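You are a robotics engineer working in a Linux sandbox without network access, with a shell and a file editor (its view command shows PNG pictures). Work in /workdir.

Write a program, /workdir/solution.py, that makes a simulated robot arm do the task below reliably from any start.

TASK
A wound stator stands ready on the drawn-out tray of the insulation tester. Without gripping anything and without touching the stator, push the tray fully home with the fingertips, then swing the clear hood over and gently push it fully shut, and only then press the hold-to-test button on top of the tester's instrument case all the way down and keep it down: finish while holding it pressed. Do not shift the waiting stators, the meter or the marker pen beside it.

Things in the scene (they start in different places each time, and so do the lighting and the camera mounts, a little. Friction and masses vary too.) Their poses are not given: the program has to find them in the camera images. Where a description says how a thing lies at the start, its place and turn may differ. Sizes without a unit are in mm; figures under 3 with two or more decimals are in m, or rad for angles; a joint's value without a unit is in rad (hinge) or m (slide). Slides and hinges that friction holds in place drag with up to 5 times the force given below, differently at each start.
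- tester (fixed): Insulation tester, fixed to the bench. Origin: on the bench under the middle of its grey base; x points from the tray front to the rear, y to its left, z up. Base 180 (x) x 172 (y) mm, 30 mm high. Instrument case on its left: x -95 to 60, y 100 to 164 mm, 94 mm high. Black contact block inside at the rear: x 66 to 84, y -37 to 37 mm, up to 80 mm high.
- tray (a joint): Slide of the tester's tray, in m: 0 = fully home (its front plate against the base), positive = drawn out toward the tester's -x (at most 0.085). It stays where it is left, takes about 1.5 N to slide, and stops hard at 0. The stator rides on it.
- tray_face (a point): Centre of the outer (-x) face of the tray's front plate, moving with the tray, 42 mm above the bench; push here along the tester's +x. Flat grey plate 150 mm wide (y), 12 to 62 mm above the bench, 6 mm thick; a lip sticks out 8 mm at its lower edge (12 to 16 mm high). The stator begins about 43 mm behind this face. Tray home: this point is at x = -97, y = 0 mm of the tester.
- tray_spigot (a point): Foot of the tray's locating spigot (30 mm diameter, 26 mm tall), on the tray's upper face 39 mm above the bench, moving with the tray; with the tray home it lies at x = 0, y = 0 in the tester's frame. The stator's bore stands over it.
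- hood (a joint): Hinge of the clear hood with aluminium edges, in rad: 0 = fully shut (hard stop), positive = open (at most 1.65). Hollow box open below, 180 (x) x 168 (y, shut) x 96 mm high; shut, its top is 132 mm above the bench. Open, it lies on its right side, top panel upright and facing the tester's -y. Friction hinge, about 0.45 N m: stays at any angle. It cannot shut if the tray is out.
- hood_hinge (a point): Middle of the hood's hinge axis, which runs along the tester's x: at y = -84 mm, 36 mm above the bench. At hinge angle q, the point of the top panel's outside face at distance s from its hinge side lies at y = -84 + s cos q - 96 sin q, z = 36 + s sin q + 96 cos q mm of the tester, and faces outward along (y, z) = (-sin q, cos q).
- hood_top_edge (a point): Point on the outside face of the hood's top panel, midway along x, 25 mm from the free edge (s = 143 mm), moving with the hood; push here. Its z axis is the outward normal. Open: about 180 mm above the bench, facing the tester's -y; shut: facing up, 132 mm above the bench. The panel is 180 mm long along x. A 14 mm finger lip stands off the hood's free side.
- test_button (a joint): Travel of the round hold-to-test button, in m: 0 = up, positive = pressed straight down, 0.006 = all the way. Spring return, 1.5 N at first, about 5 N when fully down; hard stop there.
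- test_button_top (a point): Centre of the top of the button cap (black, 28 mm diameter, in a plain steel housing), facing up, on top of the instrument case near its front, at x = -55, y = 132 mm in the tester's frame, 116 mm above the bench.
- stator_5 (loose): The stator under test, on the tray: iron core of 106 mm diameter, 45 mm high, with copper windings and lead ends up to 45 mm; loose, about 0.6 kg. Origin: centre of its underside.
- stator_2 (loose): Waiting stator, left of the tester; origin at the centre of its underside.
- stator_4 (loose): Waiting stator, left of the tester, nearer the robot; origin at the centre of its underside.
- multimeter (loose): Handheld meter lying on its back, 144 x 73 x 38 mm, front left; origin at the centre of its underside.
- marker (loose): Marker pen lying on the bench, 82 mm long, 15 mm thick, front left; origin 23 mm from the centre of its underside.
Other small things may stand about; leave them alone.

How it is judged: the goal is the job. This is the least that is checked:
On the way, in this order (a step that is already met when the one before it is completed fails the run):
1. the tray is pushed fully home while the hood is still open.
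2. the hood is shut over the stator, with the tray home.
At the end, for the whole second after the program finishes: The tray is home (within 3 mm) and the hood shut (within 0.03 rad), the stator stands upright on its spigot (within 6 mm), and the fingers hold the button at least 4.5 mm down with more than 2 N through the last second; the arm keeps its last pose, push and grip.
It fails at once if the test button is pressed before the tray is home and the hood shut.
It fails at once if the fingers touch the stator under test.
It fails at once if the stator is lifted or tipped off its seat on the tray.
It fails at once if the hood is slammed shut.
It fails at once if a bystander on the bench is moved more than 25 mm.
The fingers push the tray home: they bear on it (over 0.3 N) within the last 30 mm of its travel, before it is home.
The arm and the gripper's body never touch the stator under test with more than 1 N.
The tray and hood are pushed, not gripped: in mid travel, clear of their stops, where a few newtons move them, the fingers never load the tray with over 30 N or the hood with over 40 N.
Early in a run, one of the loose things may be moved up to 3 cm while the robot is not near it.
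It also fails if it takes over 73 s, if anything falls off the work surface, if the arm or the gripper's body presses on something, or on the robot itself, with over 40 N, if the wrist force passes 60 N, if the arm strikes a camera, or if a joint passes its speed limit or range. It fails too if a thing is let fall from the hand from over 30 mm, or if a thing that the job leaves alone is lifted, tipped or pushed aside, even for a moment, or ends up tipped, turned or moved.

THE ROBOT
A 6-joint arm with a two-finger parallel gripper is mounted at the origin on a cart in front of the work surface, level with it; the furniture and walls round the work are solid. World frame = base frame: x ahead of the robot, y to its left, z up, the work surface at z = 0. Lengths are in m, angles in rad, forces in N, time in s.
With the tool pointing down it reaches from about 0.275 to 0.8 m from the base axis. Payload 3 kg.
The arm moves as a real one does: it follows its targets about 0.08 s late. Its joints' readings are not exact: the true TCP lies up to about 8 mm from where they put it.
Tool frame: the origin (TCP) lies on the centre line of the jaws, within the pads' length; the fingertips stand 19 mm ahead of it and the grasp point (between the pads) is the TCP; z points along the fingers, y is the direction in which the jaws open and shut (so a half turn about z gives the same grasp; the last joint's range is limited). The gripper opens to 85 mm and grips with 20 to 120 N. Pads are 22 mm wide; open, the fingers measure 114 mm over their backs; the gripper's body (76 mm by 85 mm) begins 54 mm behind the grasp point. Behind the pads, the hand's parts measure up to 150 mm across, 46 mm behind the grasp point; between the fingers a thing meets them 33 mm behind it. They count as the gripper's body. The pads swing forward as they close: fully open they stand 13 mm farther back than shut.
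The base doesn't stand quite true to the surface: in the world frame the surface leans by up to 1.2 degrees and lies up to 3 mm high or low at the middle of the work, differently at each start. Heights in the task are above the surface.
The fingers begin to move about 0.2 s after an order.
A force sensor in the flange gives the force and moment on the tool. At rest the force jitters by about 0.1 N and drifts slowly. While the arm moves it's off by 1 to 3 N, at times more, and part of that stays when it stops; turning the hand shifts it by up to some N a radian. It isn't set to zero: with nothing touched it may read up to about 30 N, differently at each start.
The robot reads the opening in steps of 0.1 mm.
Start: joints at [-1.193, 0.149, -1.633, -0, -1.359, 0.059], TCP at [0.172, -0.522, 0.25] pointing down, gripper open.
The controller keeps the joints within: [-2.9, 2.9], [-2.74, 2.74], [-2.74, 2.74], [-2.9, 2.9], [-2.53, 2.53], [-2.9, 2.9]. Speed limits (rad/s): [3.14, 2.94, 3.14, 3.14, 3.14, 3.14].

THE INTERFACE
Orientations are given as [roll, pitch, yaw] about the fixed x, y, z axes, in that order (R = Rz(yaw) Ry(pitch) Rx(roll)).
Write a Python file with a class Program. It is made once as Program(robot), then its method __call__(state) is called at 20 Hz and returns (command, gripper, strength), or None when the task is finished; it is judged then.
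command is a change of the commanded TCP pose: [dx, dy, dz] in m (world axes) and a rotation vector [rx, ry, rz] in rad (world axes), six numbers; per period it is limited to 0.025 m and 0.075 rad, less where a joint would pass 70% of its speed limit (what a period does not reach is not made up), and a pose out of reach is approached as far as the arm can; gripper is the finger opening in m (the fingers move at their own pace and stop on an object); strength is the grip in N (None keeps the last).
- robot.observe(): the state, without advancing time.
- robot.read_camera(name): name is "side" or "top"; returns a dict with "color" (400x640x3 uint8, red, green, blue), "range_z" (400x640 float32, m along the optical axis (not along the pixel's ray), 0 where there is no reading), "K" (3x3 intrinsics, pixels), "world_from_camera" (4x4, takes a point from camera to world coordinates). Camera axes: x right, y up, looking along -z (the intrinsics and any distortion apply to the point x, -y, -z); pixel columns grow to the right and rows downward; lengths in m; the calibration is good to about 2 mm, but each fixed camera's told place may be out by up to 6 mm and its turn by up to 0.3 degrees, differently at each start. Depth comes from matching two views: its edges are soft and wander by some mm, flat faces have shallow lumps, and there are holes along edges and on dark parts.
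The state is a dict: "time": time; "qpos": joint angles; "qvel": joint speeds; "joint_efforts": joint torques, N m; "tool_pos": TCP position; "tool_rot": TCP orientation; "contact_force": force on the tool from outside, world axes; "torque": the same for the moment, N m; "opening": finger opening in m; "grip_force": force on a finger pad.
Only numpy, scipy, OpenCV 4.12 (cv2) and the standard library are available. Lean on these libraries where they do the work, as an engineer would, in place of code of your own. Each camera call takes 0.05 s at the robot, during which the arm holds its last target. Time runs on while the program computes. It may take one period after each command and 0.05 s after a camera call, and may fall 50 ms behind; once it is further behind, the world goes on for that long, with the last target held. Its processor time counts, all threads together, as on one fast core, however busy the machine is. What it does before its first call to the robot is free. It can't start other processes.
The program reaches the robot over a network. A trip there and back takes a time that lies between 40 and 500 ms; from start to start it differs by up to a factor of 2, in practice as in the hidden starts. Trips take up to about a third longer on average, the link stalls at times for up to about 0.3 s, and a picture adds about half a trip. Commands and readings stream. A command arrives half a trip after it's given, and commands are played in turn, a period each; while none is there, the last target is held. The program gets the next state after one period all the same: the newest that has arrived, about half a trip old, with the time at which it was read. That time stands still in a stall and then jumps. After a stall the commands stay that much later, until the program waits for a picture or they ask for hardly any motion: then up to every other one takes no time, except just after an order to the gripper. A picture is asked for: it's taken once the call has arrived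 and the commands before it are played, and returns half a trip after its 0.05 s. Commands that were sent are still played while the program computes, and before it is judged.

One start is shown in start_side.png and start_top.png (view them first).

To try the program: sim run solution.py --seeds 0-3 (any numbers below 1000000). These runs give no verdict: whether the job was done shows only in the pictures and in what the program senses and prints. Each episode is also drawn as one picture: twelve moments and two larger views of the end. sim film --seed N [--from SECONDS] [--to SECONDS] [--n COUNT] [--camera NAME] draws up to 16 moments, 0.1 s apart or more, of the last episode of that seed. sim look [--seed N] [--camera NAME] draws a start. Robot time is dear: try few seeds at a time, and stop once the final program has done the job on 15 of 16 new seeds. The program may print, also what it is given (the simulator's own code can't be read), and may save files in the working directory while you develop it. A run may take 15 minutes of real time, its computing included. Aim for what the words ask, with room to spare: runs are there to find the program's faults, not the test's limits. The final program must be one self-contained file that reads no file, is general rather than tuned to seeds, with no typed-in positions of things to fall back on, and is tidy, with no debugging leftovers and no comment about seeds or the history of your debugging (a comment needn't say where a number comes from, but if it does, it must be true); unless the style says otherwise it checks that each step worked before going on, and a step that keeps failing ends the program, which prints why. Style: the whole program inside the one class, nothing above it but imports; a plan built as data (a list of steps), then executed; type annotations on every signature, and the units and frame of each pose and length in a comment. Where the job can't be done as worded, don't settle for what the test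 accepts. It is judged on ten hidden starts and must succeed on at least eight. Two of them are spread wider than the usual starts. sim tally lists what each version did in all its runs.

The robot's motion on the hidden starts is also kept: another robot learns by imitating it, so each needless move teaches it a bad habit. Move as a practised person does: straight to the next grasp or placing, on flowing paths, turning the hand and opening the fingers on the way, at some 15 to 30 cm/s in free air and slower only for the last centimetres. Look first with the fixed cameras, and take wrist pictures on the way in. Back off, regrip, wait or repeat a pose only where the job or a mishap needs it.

View /workdir/start_side.png

View /workdir/start_top.png

```bash
cd /workdir; ls -la; sim --help; sim run --help; sim look --help; sim film --help; python3 -V; nproc
```

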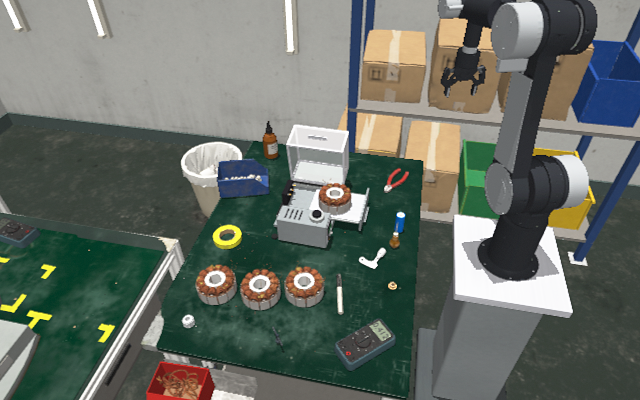

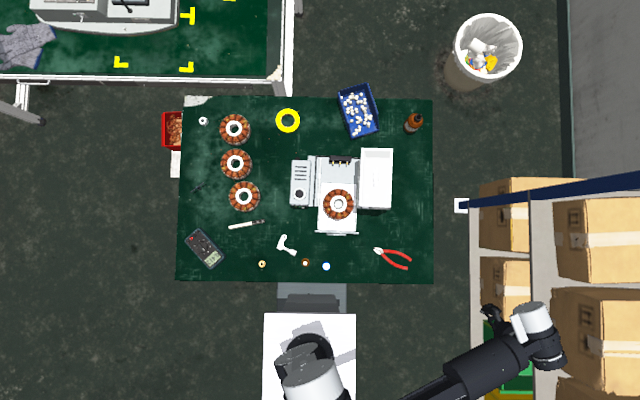

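```text
total 740
drwxr-xr-x  3 agent agent   4096 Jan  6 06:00 .
drwxr-xr-x 23 root  root    4096 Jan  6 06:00 ..
drwxr-xr-x  2 agent agent   4096 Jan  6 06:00 pics
-rw-r--r--  1 agent agent 371581 Jan  1  1970 start_side.png
-rw-r--r--  1 agent agent 368849 Jan  1  1970 start_top.png
usage: sim [-h] {run,look,film,tally} ...

positional arguments:
  {run,look,film,tally}

options:
  -h, --help            show this help message and exit
usage: sim run [-h] [--seeds SEEDS] [--film] program

positional arguments:
  program

options:
  -h, --help     show this help message and exit
  --seeds SEEDS
  --film
usage: sim look [-h] [--seed SEED] [--camera CAMERA]

options:
  -h, --help       show this help message and exit
  --seed SEED
  --camera CAMERA
usage: sim film [-h] [--seed SEED] [--from START] [--to STOP] [--n N]
                [--camera CAMERA]

options:
  -h, --help       show this help message and exit
  --seed SEED
  --from START
  --to STOP
  --n N
  --camera CAMERA
Python 3.13.15
4
```

```bash
cd /workdir; mkdir -p data; cat > cap.py <<'E'
import numpy as np, pickle, os, time
class Program:
    def __init__(s, robot): s.r=robot
    def __call__(s, st):
        d={'st':st}
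        for n in ('top','side'):
            d[n]=s.r.read_camera(n); print(s.r.observe()['time'])
        d['top2']=s.r.read_camera('top')
        k=len(os.listdir('/workdir/data'))
        pickle.dump(d,open(f'/workdir/data/c{k}.pkl','wb'))
        print(k, st)
        return None
E
sim run cap.py --seeds 0-7; ls data pics; sim tally
```

```text
seed 0: ran (1.67 s)
  peaks (forces smoothed over 0.04 s; joint_speed as a share of its limit): {'wrist_N': 0.02, 'joint_speed': 0.0}
  printed:
    0.0917
    0.2
    1 {'time': 0.0, 'qpos': array([-1.19310187e+00,  1.49602643e-01, -1.63352935e+00,  8.35304884e-05,
           -1.35950029e+00,  5.88797596e-02]), 'qvel': array([ 0.00061976, -0.00024866, -0.0013884 , -0.00068468, -0.0001138 ,
           -0.00016743]), 'joint_efforts': array([-1.15147084e-01, -2.52719703e+01,  2.53661448e+01, -7.24966331e-01,
           -5.52671812e-03,  1.08402853e-02]), 'tool_pos': array([ 0.17233892, -0.52206839,  0.24975896]), 'tool_rot': array([-3.14157232e+00,  1.04263009e-03, -1.25199918e+00]), 'contact_force': array([  4.29882692,   7.95334619, -13.30214314]), 'torque': array([ 0.26026509, -0.02073077,  0.0724587 ]), 'grip_force': 0.0, 'opening': 0.08536200000000001}
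seed 1: ran (1.66 s)
  peaks (forces smoothed over 0.04 s; joint_speed as a share of its limit): {'wrist_N': 0.02, 'joint_speed': 0.0}
  printed:
    0.0917
    0.2167
    0 {'time': 0.0, 'qpos': array([-1.19311447e+00,  1.49614260e-01, -1.63354140e+00,  6.87500902e-05,
           -1.35949552e+00,  5.89049213e-02]), 'qvel': array([-3.59151862e-04,  2.11281853e-04, -7.06084570e-04,  7.11784099e-05,
            1.17869969e-03,  1.06787126e-03]), 'joint_efforts': array([ 4.18576784e-01, -2.54500463e+01,  2.01414864e+01, -6.77540503e-01,
            1.26507751e-02,  2.53404677e-02]), 'tool_pos': array([ 0.17232696, -0.52206872,  0.24974737]), 'tool_rot': array([-3.14158788e+00,  1.06064650e-03, -1.25203384e+00]), 'contact_force': array([ 1.09901621, -7.80246917, -3.43608174]), 'torque': array([0.02294274, 0.00134253, 0.01534365]), 'grip_force': 0.0, 'opening': 0.08536200000000001}
seed 2: ran (1.87 s)
  peaks (forces smoothed over 0.04 s; joint_speed as a share of its limit): {'wrist_N': 0.02, 'joint_speed': 0.0}
  printed:
    0.225
    0.375
    3 {'time': 0.0, 'qpos': array([-1.19307464e+00,  1.49611127e-01, -1.63353663e+00,  8.36832709e-05,
           -1.35950795e+00,  5.89123793e-02]), 'qvel': array([-8.26310085e-04, -7.28157765e-04,  1.00410440e-03,  4.60345003e-04,
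            4.25322272e-05, -1.57833977e-03]), 'joint_efforts': array([-2.45214480e-01, -2.53007247e+01,  2.01719528e+01, -7.35553509e-01,
           -5.80296297e-04, -1.96491818e-02]), 'tool_pos': array([ 0.17235114, -0.52205853,  0.24975071]), 'tool_rot': array([-3.14157358e+00,  1.06602405e-03, -1.25200461e+00]), 'contact_force': array([ -0.32417474,  -2.79209062, -11.47417068]), 'torque': array([ 0.06433385, -0.17224161,  0.0411119 ]), 'grip_force': 0.0, 'opening': 0.08536200000000001}
seed 3: ran (1.76 s)
  peaks (forces smoothed over 0.04 s; joint_speed as a share of its limit): {'wrist_N': 0.02, 'joint_speed': 0.0}
  printed:
    0.1167
    0.275
    2 {'time': 0.0, 'qpos': array([-1.19307419e+00,  1.49616668e-01, -1.63354304e+00,  8.50927853e-05,
           -1.35948018e+00,  5.88999029e-02]), 'qvel': array([-0.00053215,  0.00069113, -0.00059874,  0.00091546,  0.000315  ,
           -0.00047318]), 'joint_efforts': array([-5.08361258e-01, -2.57031784e+01,  2.00709998e+01, -7.29161079e-01,
           -1.78128653e-02, -3.96300076e-03]), 'tool_pos': array([ 0.17235379, -0.52206343,  0.24974443]), 'tool_rot': array([-3.14157126e+00,  1.05031091e-03, -1.25199197e+00]), 'contact_force': array([3.82100491, 0.13783392, 0.65606285]), 'torque': array([-0.00906745, -0.04890982,  0.03522394]), 'grip_force': 0.0, 'opening': 0.08536200000000001}
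seed 4: ran (1.77 s)
  peaks (forces smoothed over 0.04 s; joint_speed as a share of its limit): {'wrist_N': 0.01, 'joint_speed': 0.0}
  printed:
    0.1083
    0.2667
    4 {'time': 0.0, 'qpos': array([-1.19310938e+00,  1.49616659e-01, -1.63353711e+00,  8.47634590e-05,
           -1.35949203e+00,  5.88990434e-02]), 'qvel': array([-5.06640005e-06,  3.80073021e-04, -7.75248459e-04, -5.53691630e-04,
           -1.07762909e-04,  6.19461752e-04]), 'joint_efforts': array([ 3.35795238e-01, -3.50247586e+01,  2.00946367e+01, -6.78531709e-01,
           -4.83033136e-02, -1.49062471e-02]), 'tool_pos': array([ 0.17233491, -0.52206847,  0.24974738]), 'tool_rot': array([-3.14157193e+00,  1.05619516e-03, -1.25202623e+00]), 'contact_force': array([-9.68335857, -0.94925807, -2.84896462]), 'torque': array([-0.04753887,  0.2646826 ,  0.0847192 ]), 'grip_force': 0.0, 'opening': 0.08536200000000001}
seed 5: ran (1.95 s)
  peaks (forces smoothed over 0.04 s; joint_speed as a share of its limit): {'wrist_N': 0.02, 'joint_speed': 0.0}
  printed:
    0.1167
    0.4667
    6 {'time': 0.0, 'qpos': array([-1.19308486e+00,  1.49598594e-01, -1.63354278e+00,  6.75883086e-05,
           -1.35949572e+00,  5.88872174e-02]), 'qvel': array([ 0.0002416 ,  0.00147926, -0.00074854, -0.00089499,  0.0009873 ,
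           -0.00047664]), 'joint_efforts': array([-2.00871428e-01, -2.52489581e+01,  2.01683571e+01, -7.07704674e-01,
           -2.21720199e-02,  1.26806983e-02]), 'tool_pos': array([ 0.17234207, -0.52206366,  0.24975535]), 'tool_rot': array([-3.14158817e+00,  1.04652280e-03, -1.25198629e+00]), 'contact_force': array([ 1.69144444, -9.30795572, -1.86646823]), 'torque': array([-0.64034586, -0.06237215, -0.27697704]), 'grip_force': 0.0, 'opening': 0.08536200000000001}
seed 6: ran (1.74 s)
  peaks (forces smoothed over 0.04 s; joint_speed as a share of its limit): {'wrist_N': 0.02, 'joint_speed': 0.0}
  printed:
    0.1083
    0.2667
    5 {'time': 0.0, 'qpos': array([-1.19312002e+00,  1.49601137e-01, -1.63354148e+00,  7.34909496e-05,
           -1.35951021e+00,  5.89108927e-02]), 'qvel': array([-8.58162978e-04,  1.24640979e-03,  9.72933608e-05, -7.20206928e-04,
           -4.38200419e-04,  3.52020766e-04]), 'joint_efforts': array([ 2.84792745e-01, -2.54077300e+01,  2.01488545e+01, -6.54715363e-01,
            1.85932505e-02,  1.21709942e-02]), 'tool_pos': array([ 0.17232386, -0.5220654 ,  0.24975431]), 'tool_rot': array([-3.14158336e+00,  1.06256041e-03, -1.25204636e+00]), 'contact_force': array([-4.02404831, 10.68198656,  1.16355271]), 'torque': array([ 0.32752047,  0.15160055, -0.30964654]), 'grip_force': 0.0, 'opening': 0.08536200000000001}
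seed 7: ran (1.64 s)
  peaks (forces smoothed over 0.04 s; joint_speed as a share of its limit): {'wrist_N': 0.03, 'joint_speed': 0.0}
  printed:
    0.0917
    0.2
    7 {'time': 0.0, 'qpos': array([-1.19308805e+00,  1.49611416e-01, -1.63354416e+00,  6.60856111e-05,
           -1.35949542e+00,  5.88902264e-02]), 'qvel': array([-6.35311805e-04, -8.06783631e-05,  4.94115582e-05,  1.01255074e-04,
            2.92605751e-04, -8.80400062e-04]), 'joint_efforts': array([-4.04541730e-01, -2.52911741e+01,  2.01469288e+01, -6.86835113e-01,
           -2.14069082e-02, -3.79118922e-02]), 'tool_pos': array([ 0.17233967, -0.52206356,  0.2497477 ]), 'tool_rot': array([-3.14159045e+00,  1.06031436e-03, -1.25199217e+00]), 'contact_force': array([ 2.26431294, -7.4837317 ,  0.79192971]), 'torque': array([-0.17119406, -0.06355292, -0.07694847]), 'grip_force': 0.0, 'opening': 0.08536200000000001}
8 run
data:
c0.pkl
c1.pkl
c2.pkl
c3.pkl
c4.pkl
c5.pkl
c6.pkl
c7.pkl

pics:
version 1, cap.py: 8 runs, on seeds 0-7; peak wrist force 0 N, highest fall 0 mm, largest shift of a thing to be left alone 0 mm
The program as it stands hasn't run.
```

```bash
cd /workdir; cat > v.py <<'E'
import pickle,numpy as np,cv2
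np.set_printoptions(precision=3,suppress=True)
T=[];S=[]
for k in range(8):
    d=pickle.load(open(f'data/c{k}.pkl','rb'))
    if k<2:
        for n in('top','side'): print(d[n].keys(),d[n]['K'],d[n]['world_from_camera'])
    T.append(cv2.resize(d['top']['color'][80:300,160:460,::-1],None,fx=1.6,fy=1.6,interpolation=cv2.INTER_CUBIC))
    S.append(cv2.resize(d['side']['color'][90:310,160:460,::-1],None,fx=1.6,fy=1.6,interpolation=cv2.INTER_CUBIC))
cv2.imwrite('t.png',np.vstack([np.hstack(T[:4]),np.hstack(T[4:])]))
cv2.imwrite('s.png',np.vstack([np.hstack(S[:4]),np.hstack(S[4:])]))
E
python3 v.py; python3 -c "import matplotlib; print(matplotlib.__version__)"
```

View /workdir/t.png

View /workdir/s.png

```text
dict_keys(['color', 'range_z', 'K', 'world_from_camera']) [[412.701   0.    319.143]
 [  0.    412.701 191.84 ]
 [  0.      0.      1.   ]] [[-0.019  0.998 -0.06   0.469]
 [-1.    -0.019  0.008  0.005]
 [ 0.007  0.06   0.998  1.439]
 [ 0.     0.     0.     1.   ]]
dict_keys(['color', 'range_z', 'K', 'world_from_camera']) [[452.171   0.    317.026]
 [  0.    452.171 200.32 ]
 [  0.      0.      1.   ]] [[-0.981  0.137 -0.134  0.376]
 [-0.191 -0.661  0.726  0.96 ]
 [ 0.011  0.738  0.675  1.039]
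 [ 0.     0.     0.     1.   ]]
dict_keys(['color', 'range_z', 'K', 'world_from_camera']) [[412.701   0.    319.143]
 [  0.    412.701 191.84 ]
 [  0.      0.      1.   ]] [[ 0.003  0.995 -0.1    0.446]
 [-1.     0.002 -0.01  -0.002]
 [-0.009  0.1    0.995  1.445]
 [ 0.     0.     0.     1.   ]]
dict_keys(['color', 'range_z', 'K', 'world_from_camera']) [[452.171   0.    317.026]
 [  0.    452.171 200.32 ]
 [  0.      0.      1.   ]] [[-0.978  0.132 -0.163  0.342]
 [-0.209 -0.658  0.723  0.942]
 [-0.012  0.741  0.671  1.027]
 [ 0.     0.     0.     1.   ]]
Traceback (most recent call last):
  File "<string>", line 1, in <module>
    import matplotlib; print(matplotlib.__version__)
    ^^^^^^^^^^^^^^^^^
ModuleNotFoundError: No module named 'matplotlib'
```

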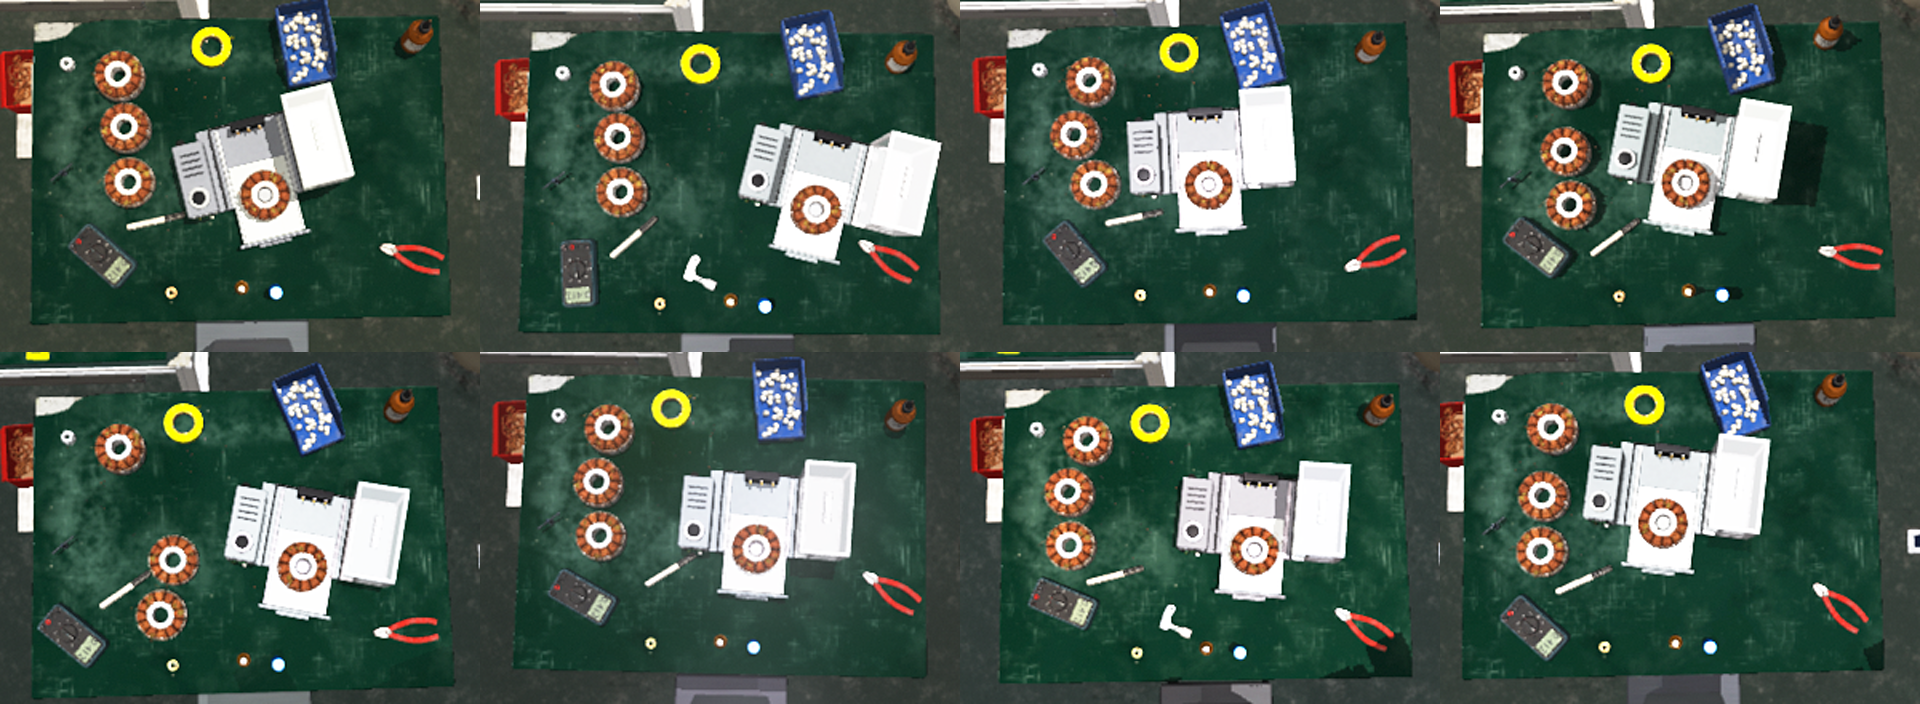

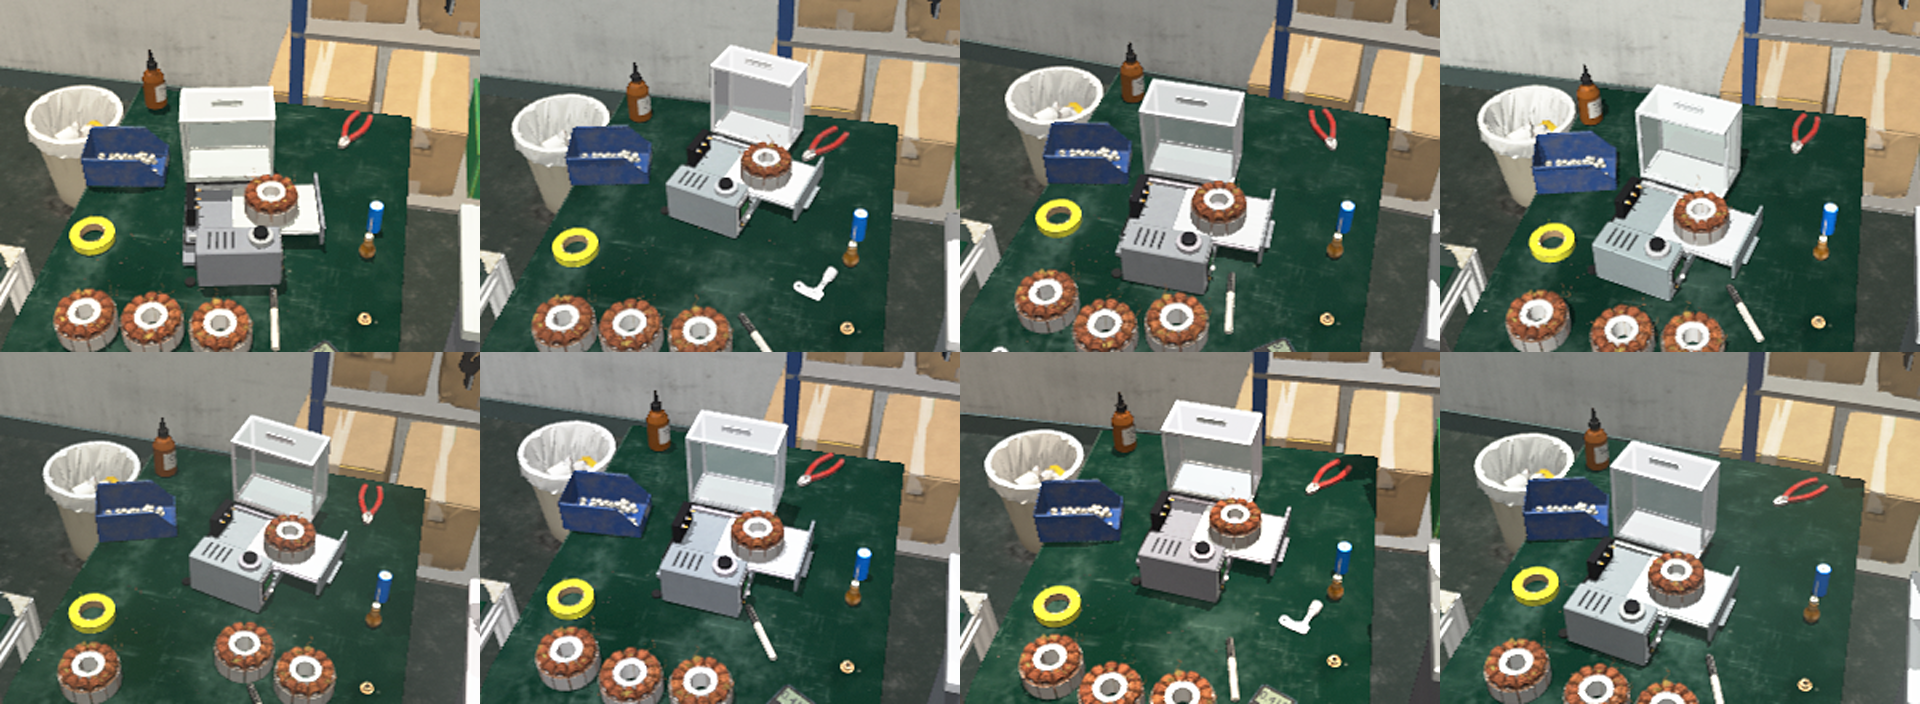

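```bash
cd /workdir; cat > v.py <<'E'
import pickle,numpy as np,cv2
np.set_printoptions(precision=4,suppress=True)
def cloud(c):
    z=c['range_z'];K=c['K'];v,u=np.indices(z.shape)
    P=np.stack([(u-K[0,2])/K[0,0]*z,-(v-K[1,2])/K[1,1]*z,-z],-1)
    T=c['world_from_camera'];return P@T[:3,:3].T+T[:3,3],z>0
if __name__=='__main__':
  rows=[]
  for k in (0,1,4):
    d=pickle.load(open(f'data/c{k}.pkl','rb'))
    r=[]
    for n,sl in(('top',np.s_[110:270,250:450]),('side',np.s_[110:270,240:440])):
        P,ok=cloud(d[n])
        im=cv2.applyColorMap(np.clip((P[...,2]+.02)/.25*255,0,255).astype('u1'),cv2.COLORMAP_TURBO);im[~ok]=0
        r+= [cv2.resize(im[sl],None,fx=2.5,fy=2.5,interpolation=0),cv2.resize(d[n]['color'][sl][...,::-1],None,fx=2.5,fy=2.5,interpolation=cv2.INTER_CUBIC)]
    rows.append(np.hstack(r))
  cv2.imwrite('t.png',np.vstack(rows))
E
python3 v.py; sim look --seed 0; ls pics
```

View /workdir/t.png

```text
picture: /workdir/pics/look_1.png
look_1.png
```

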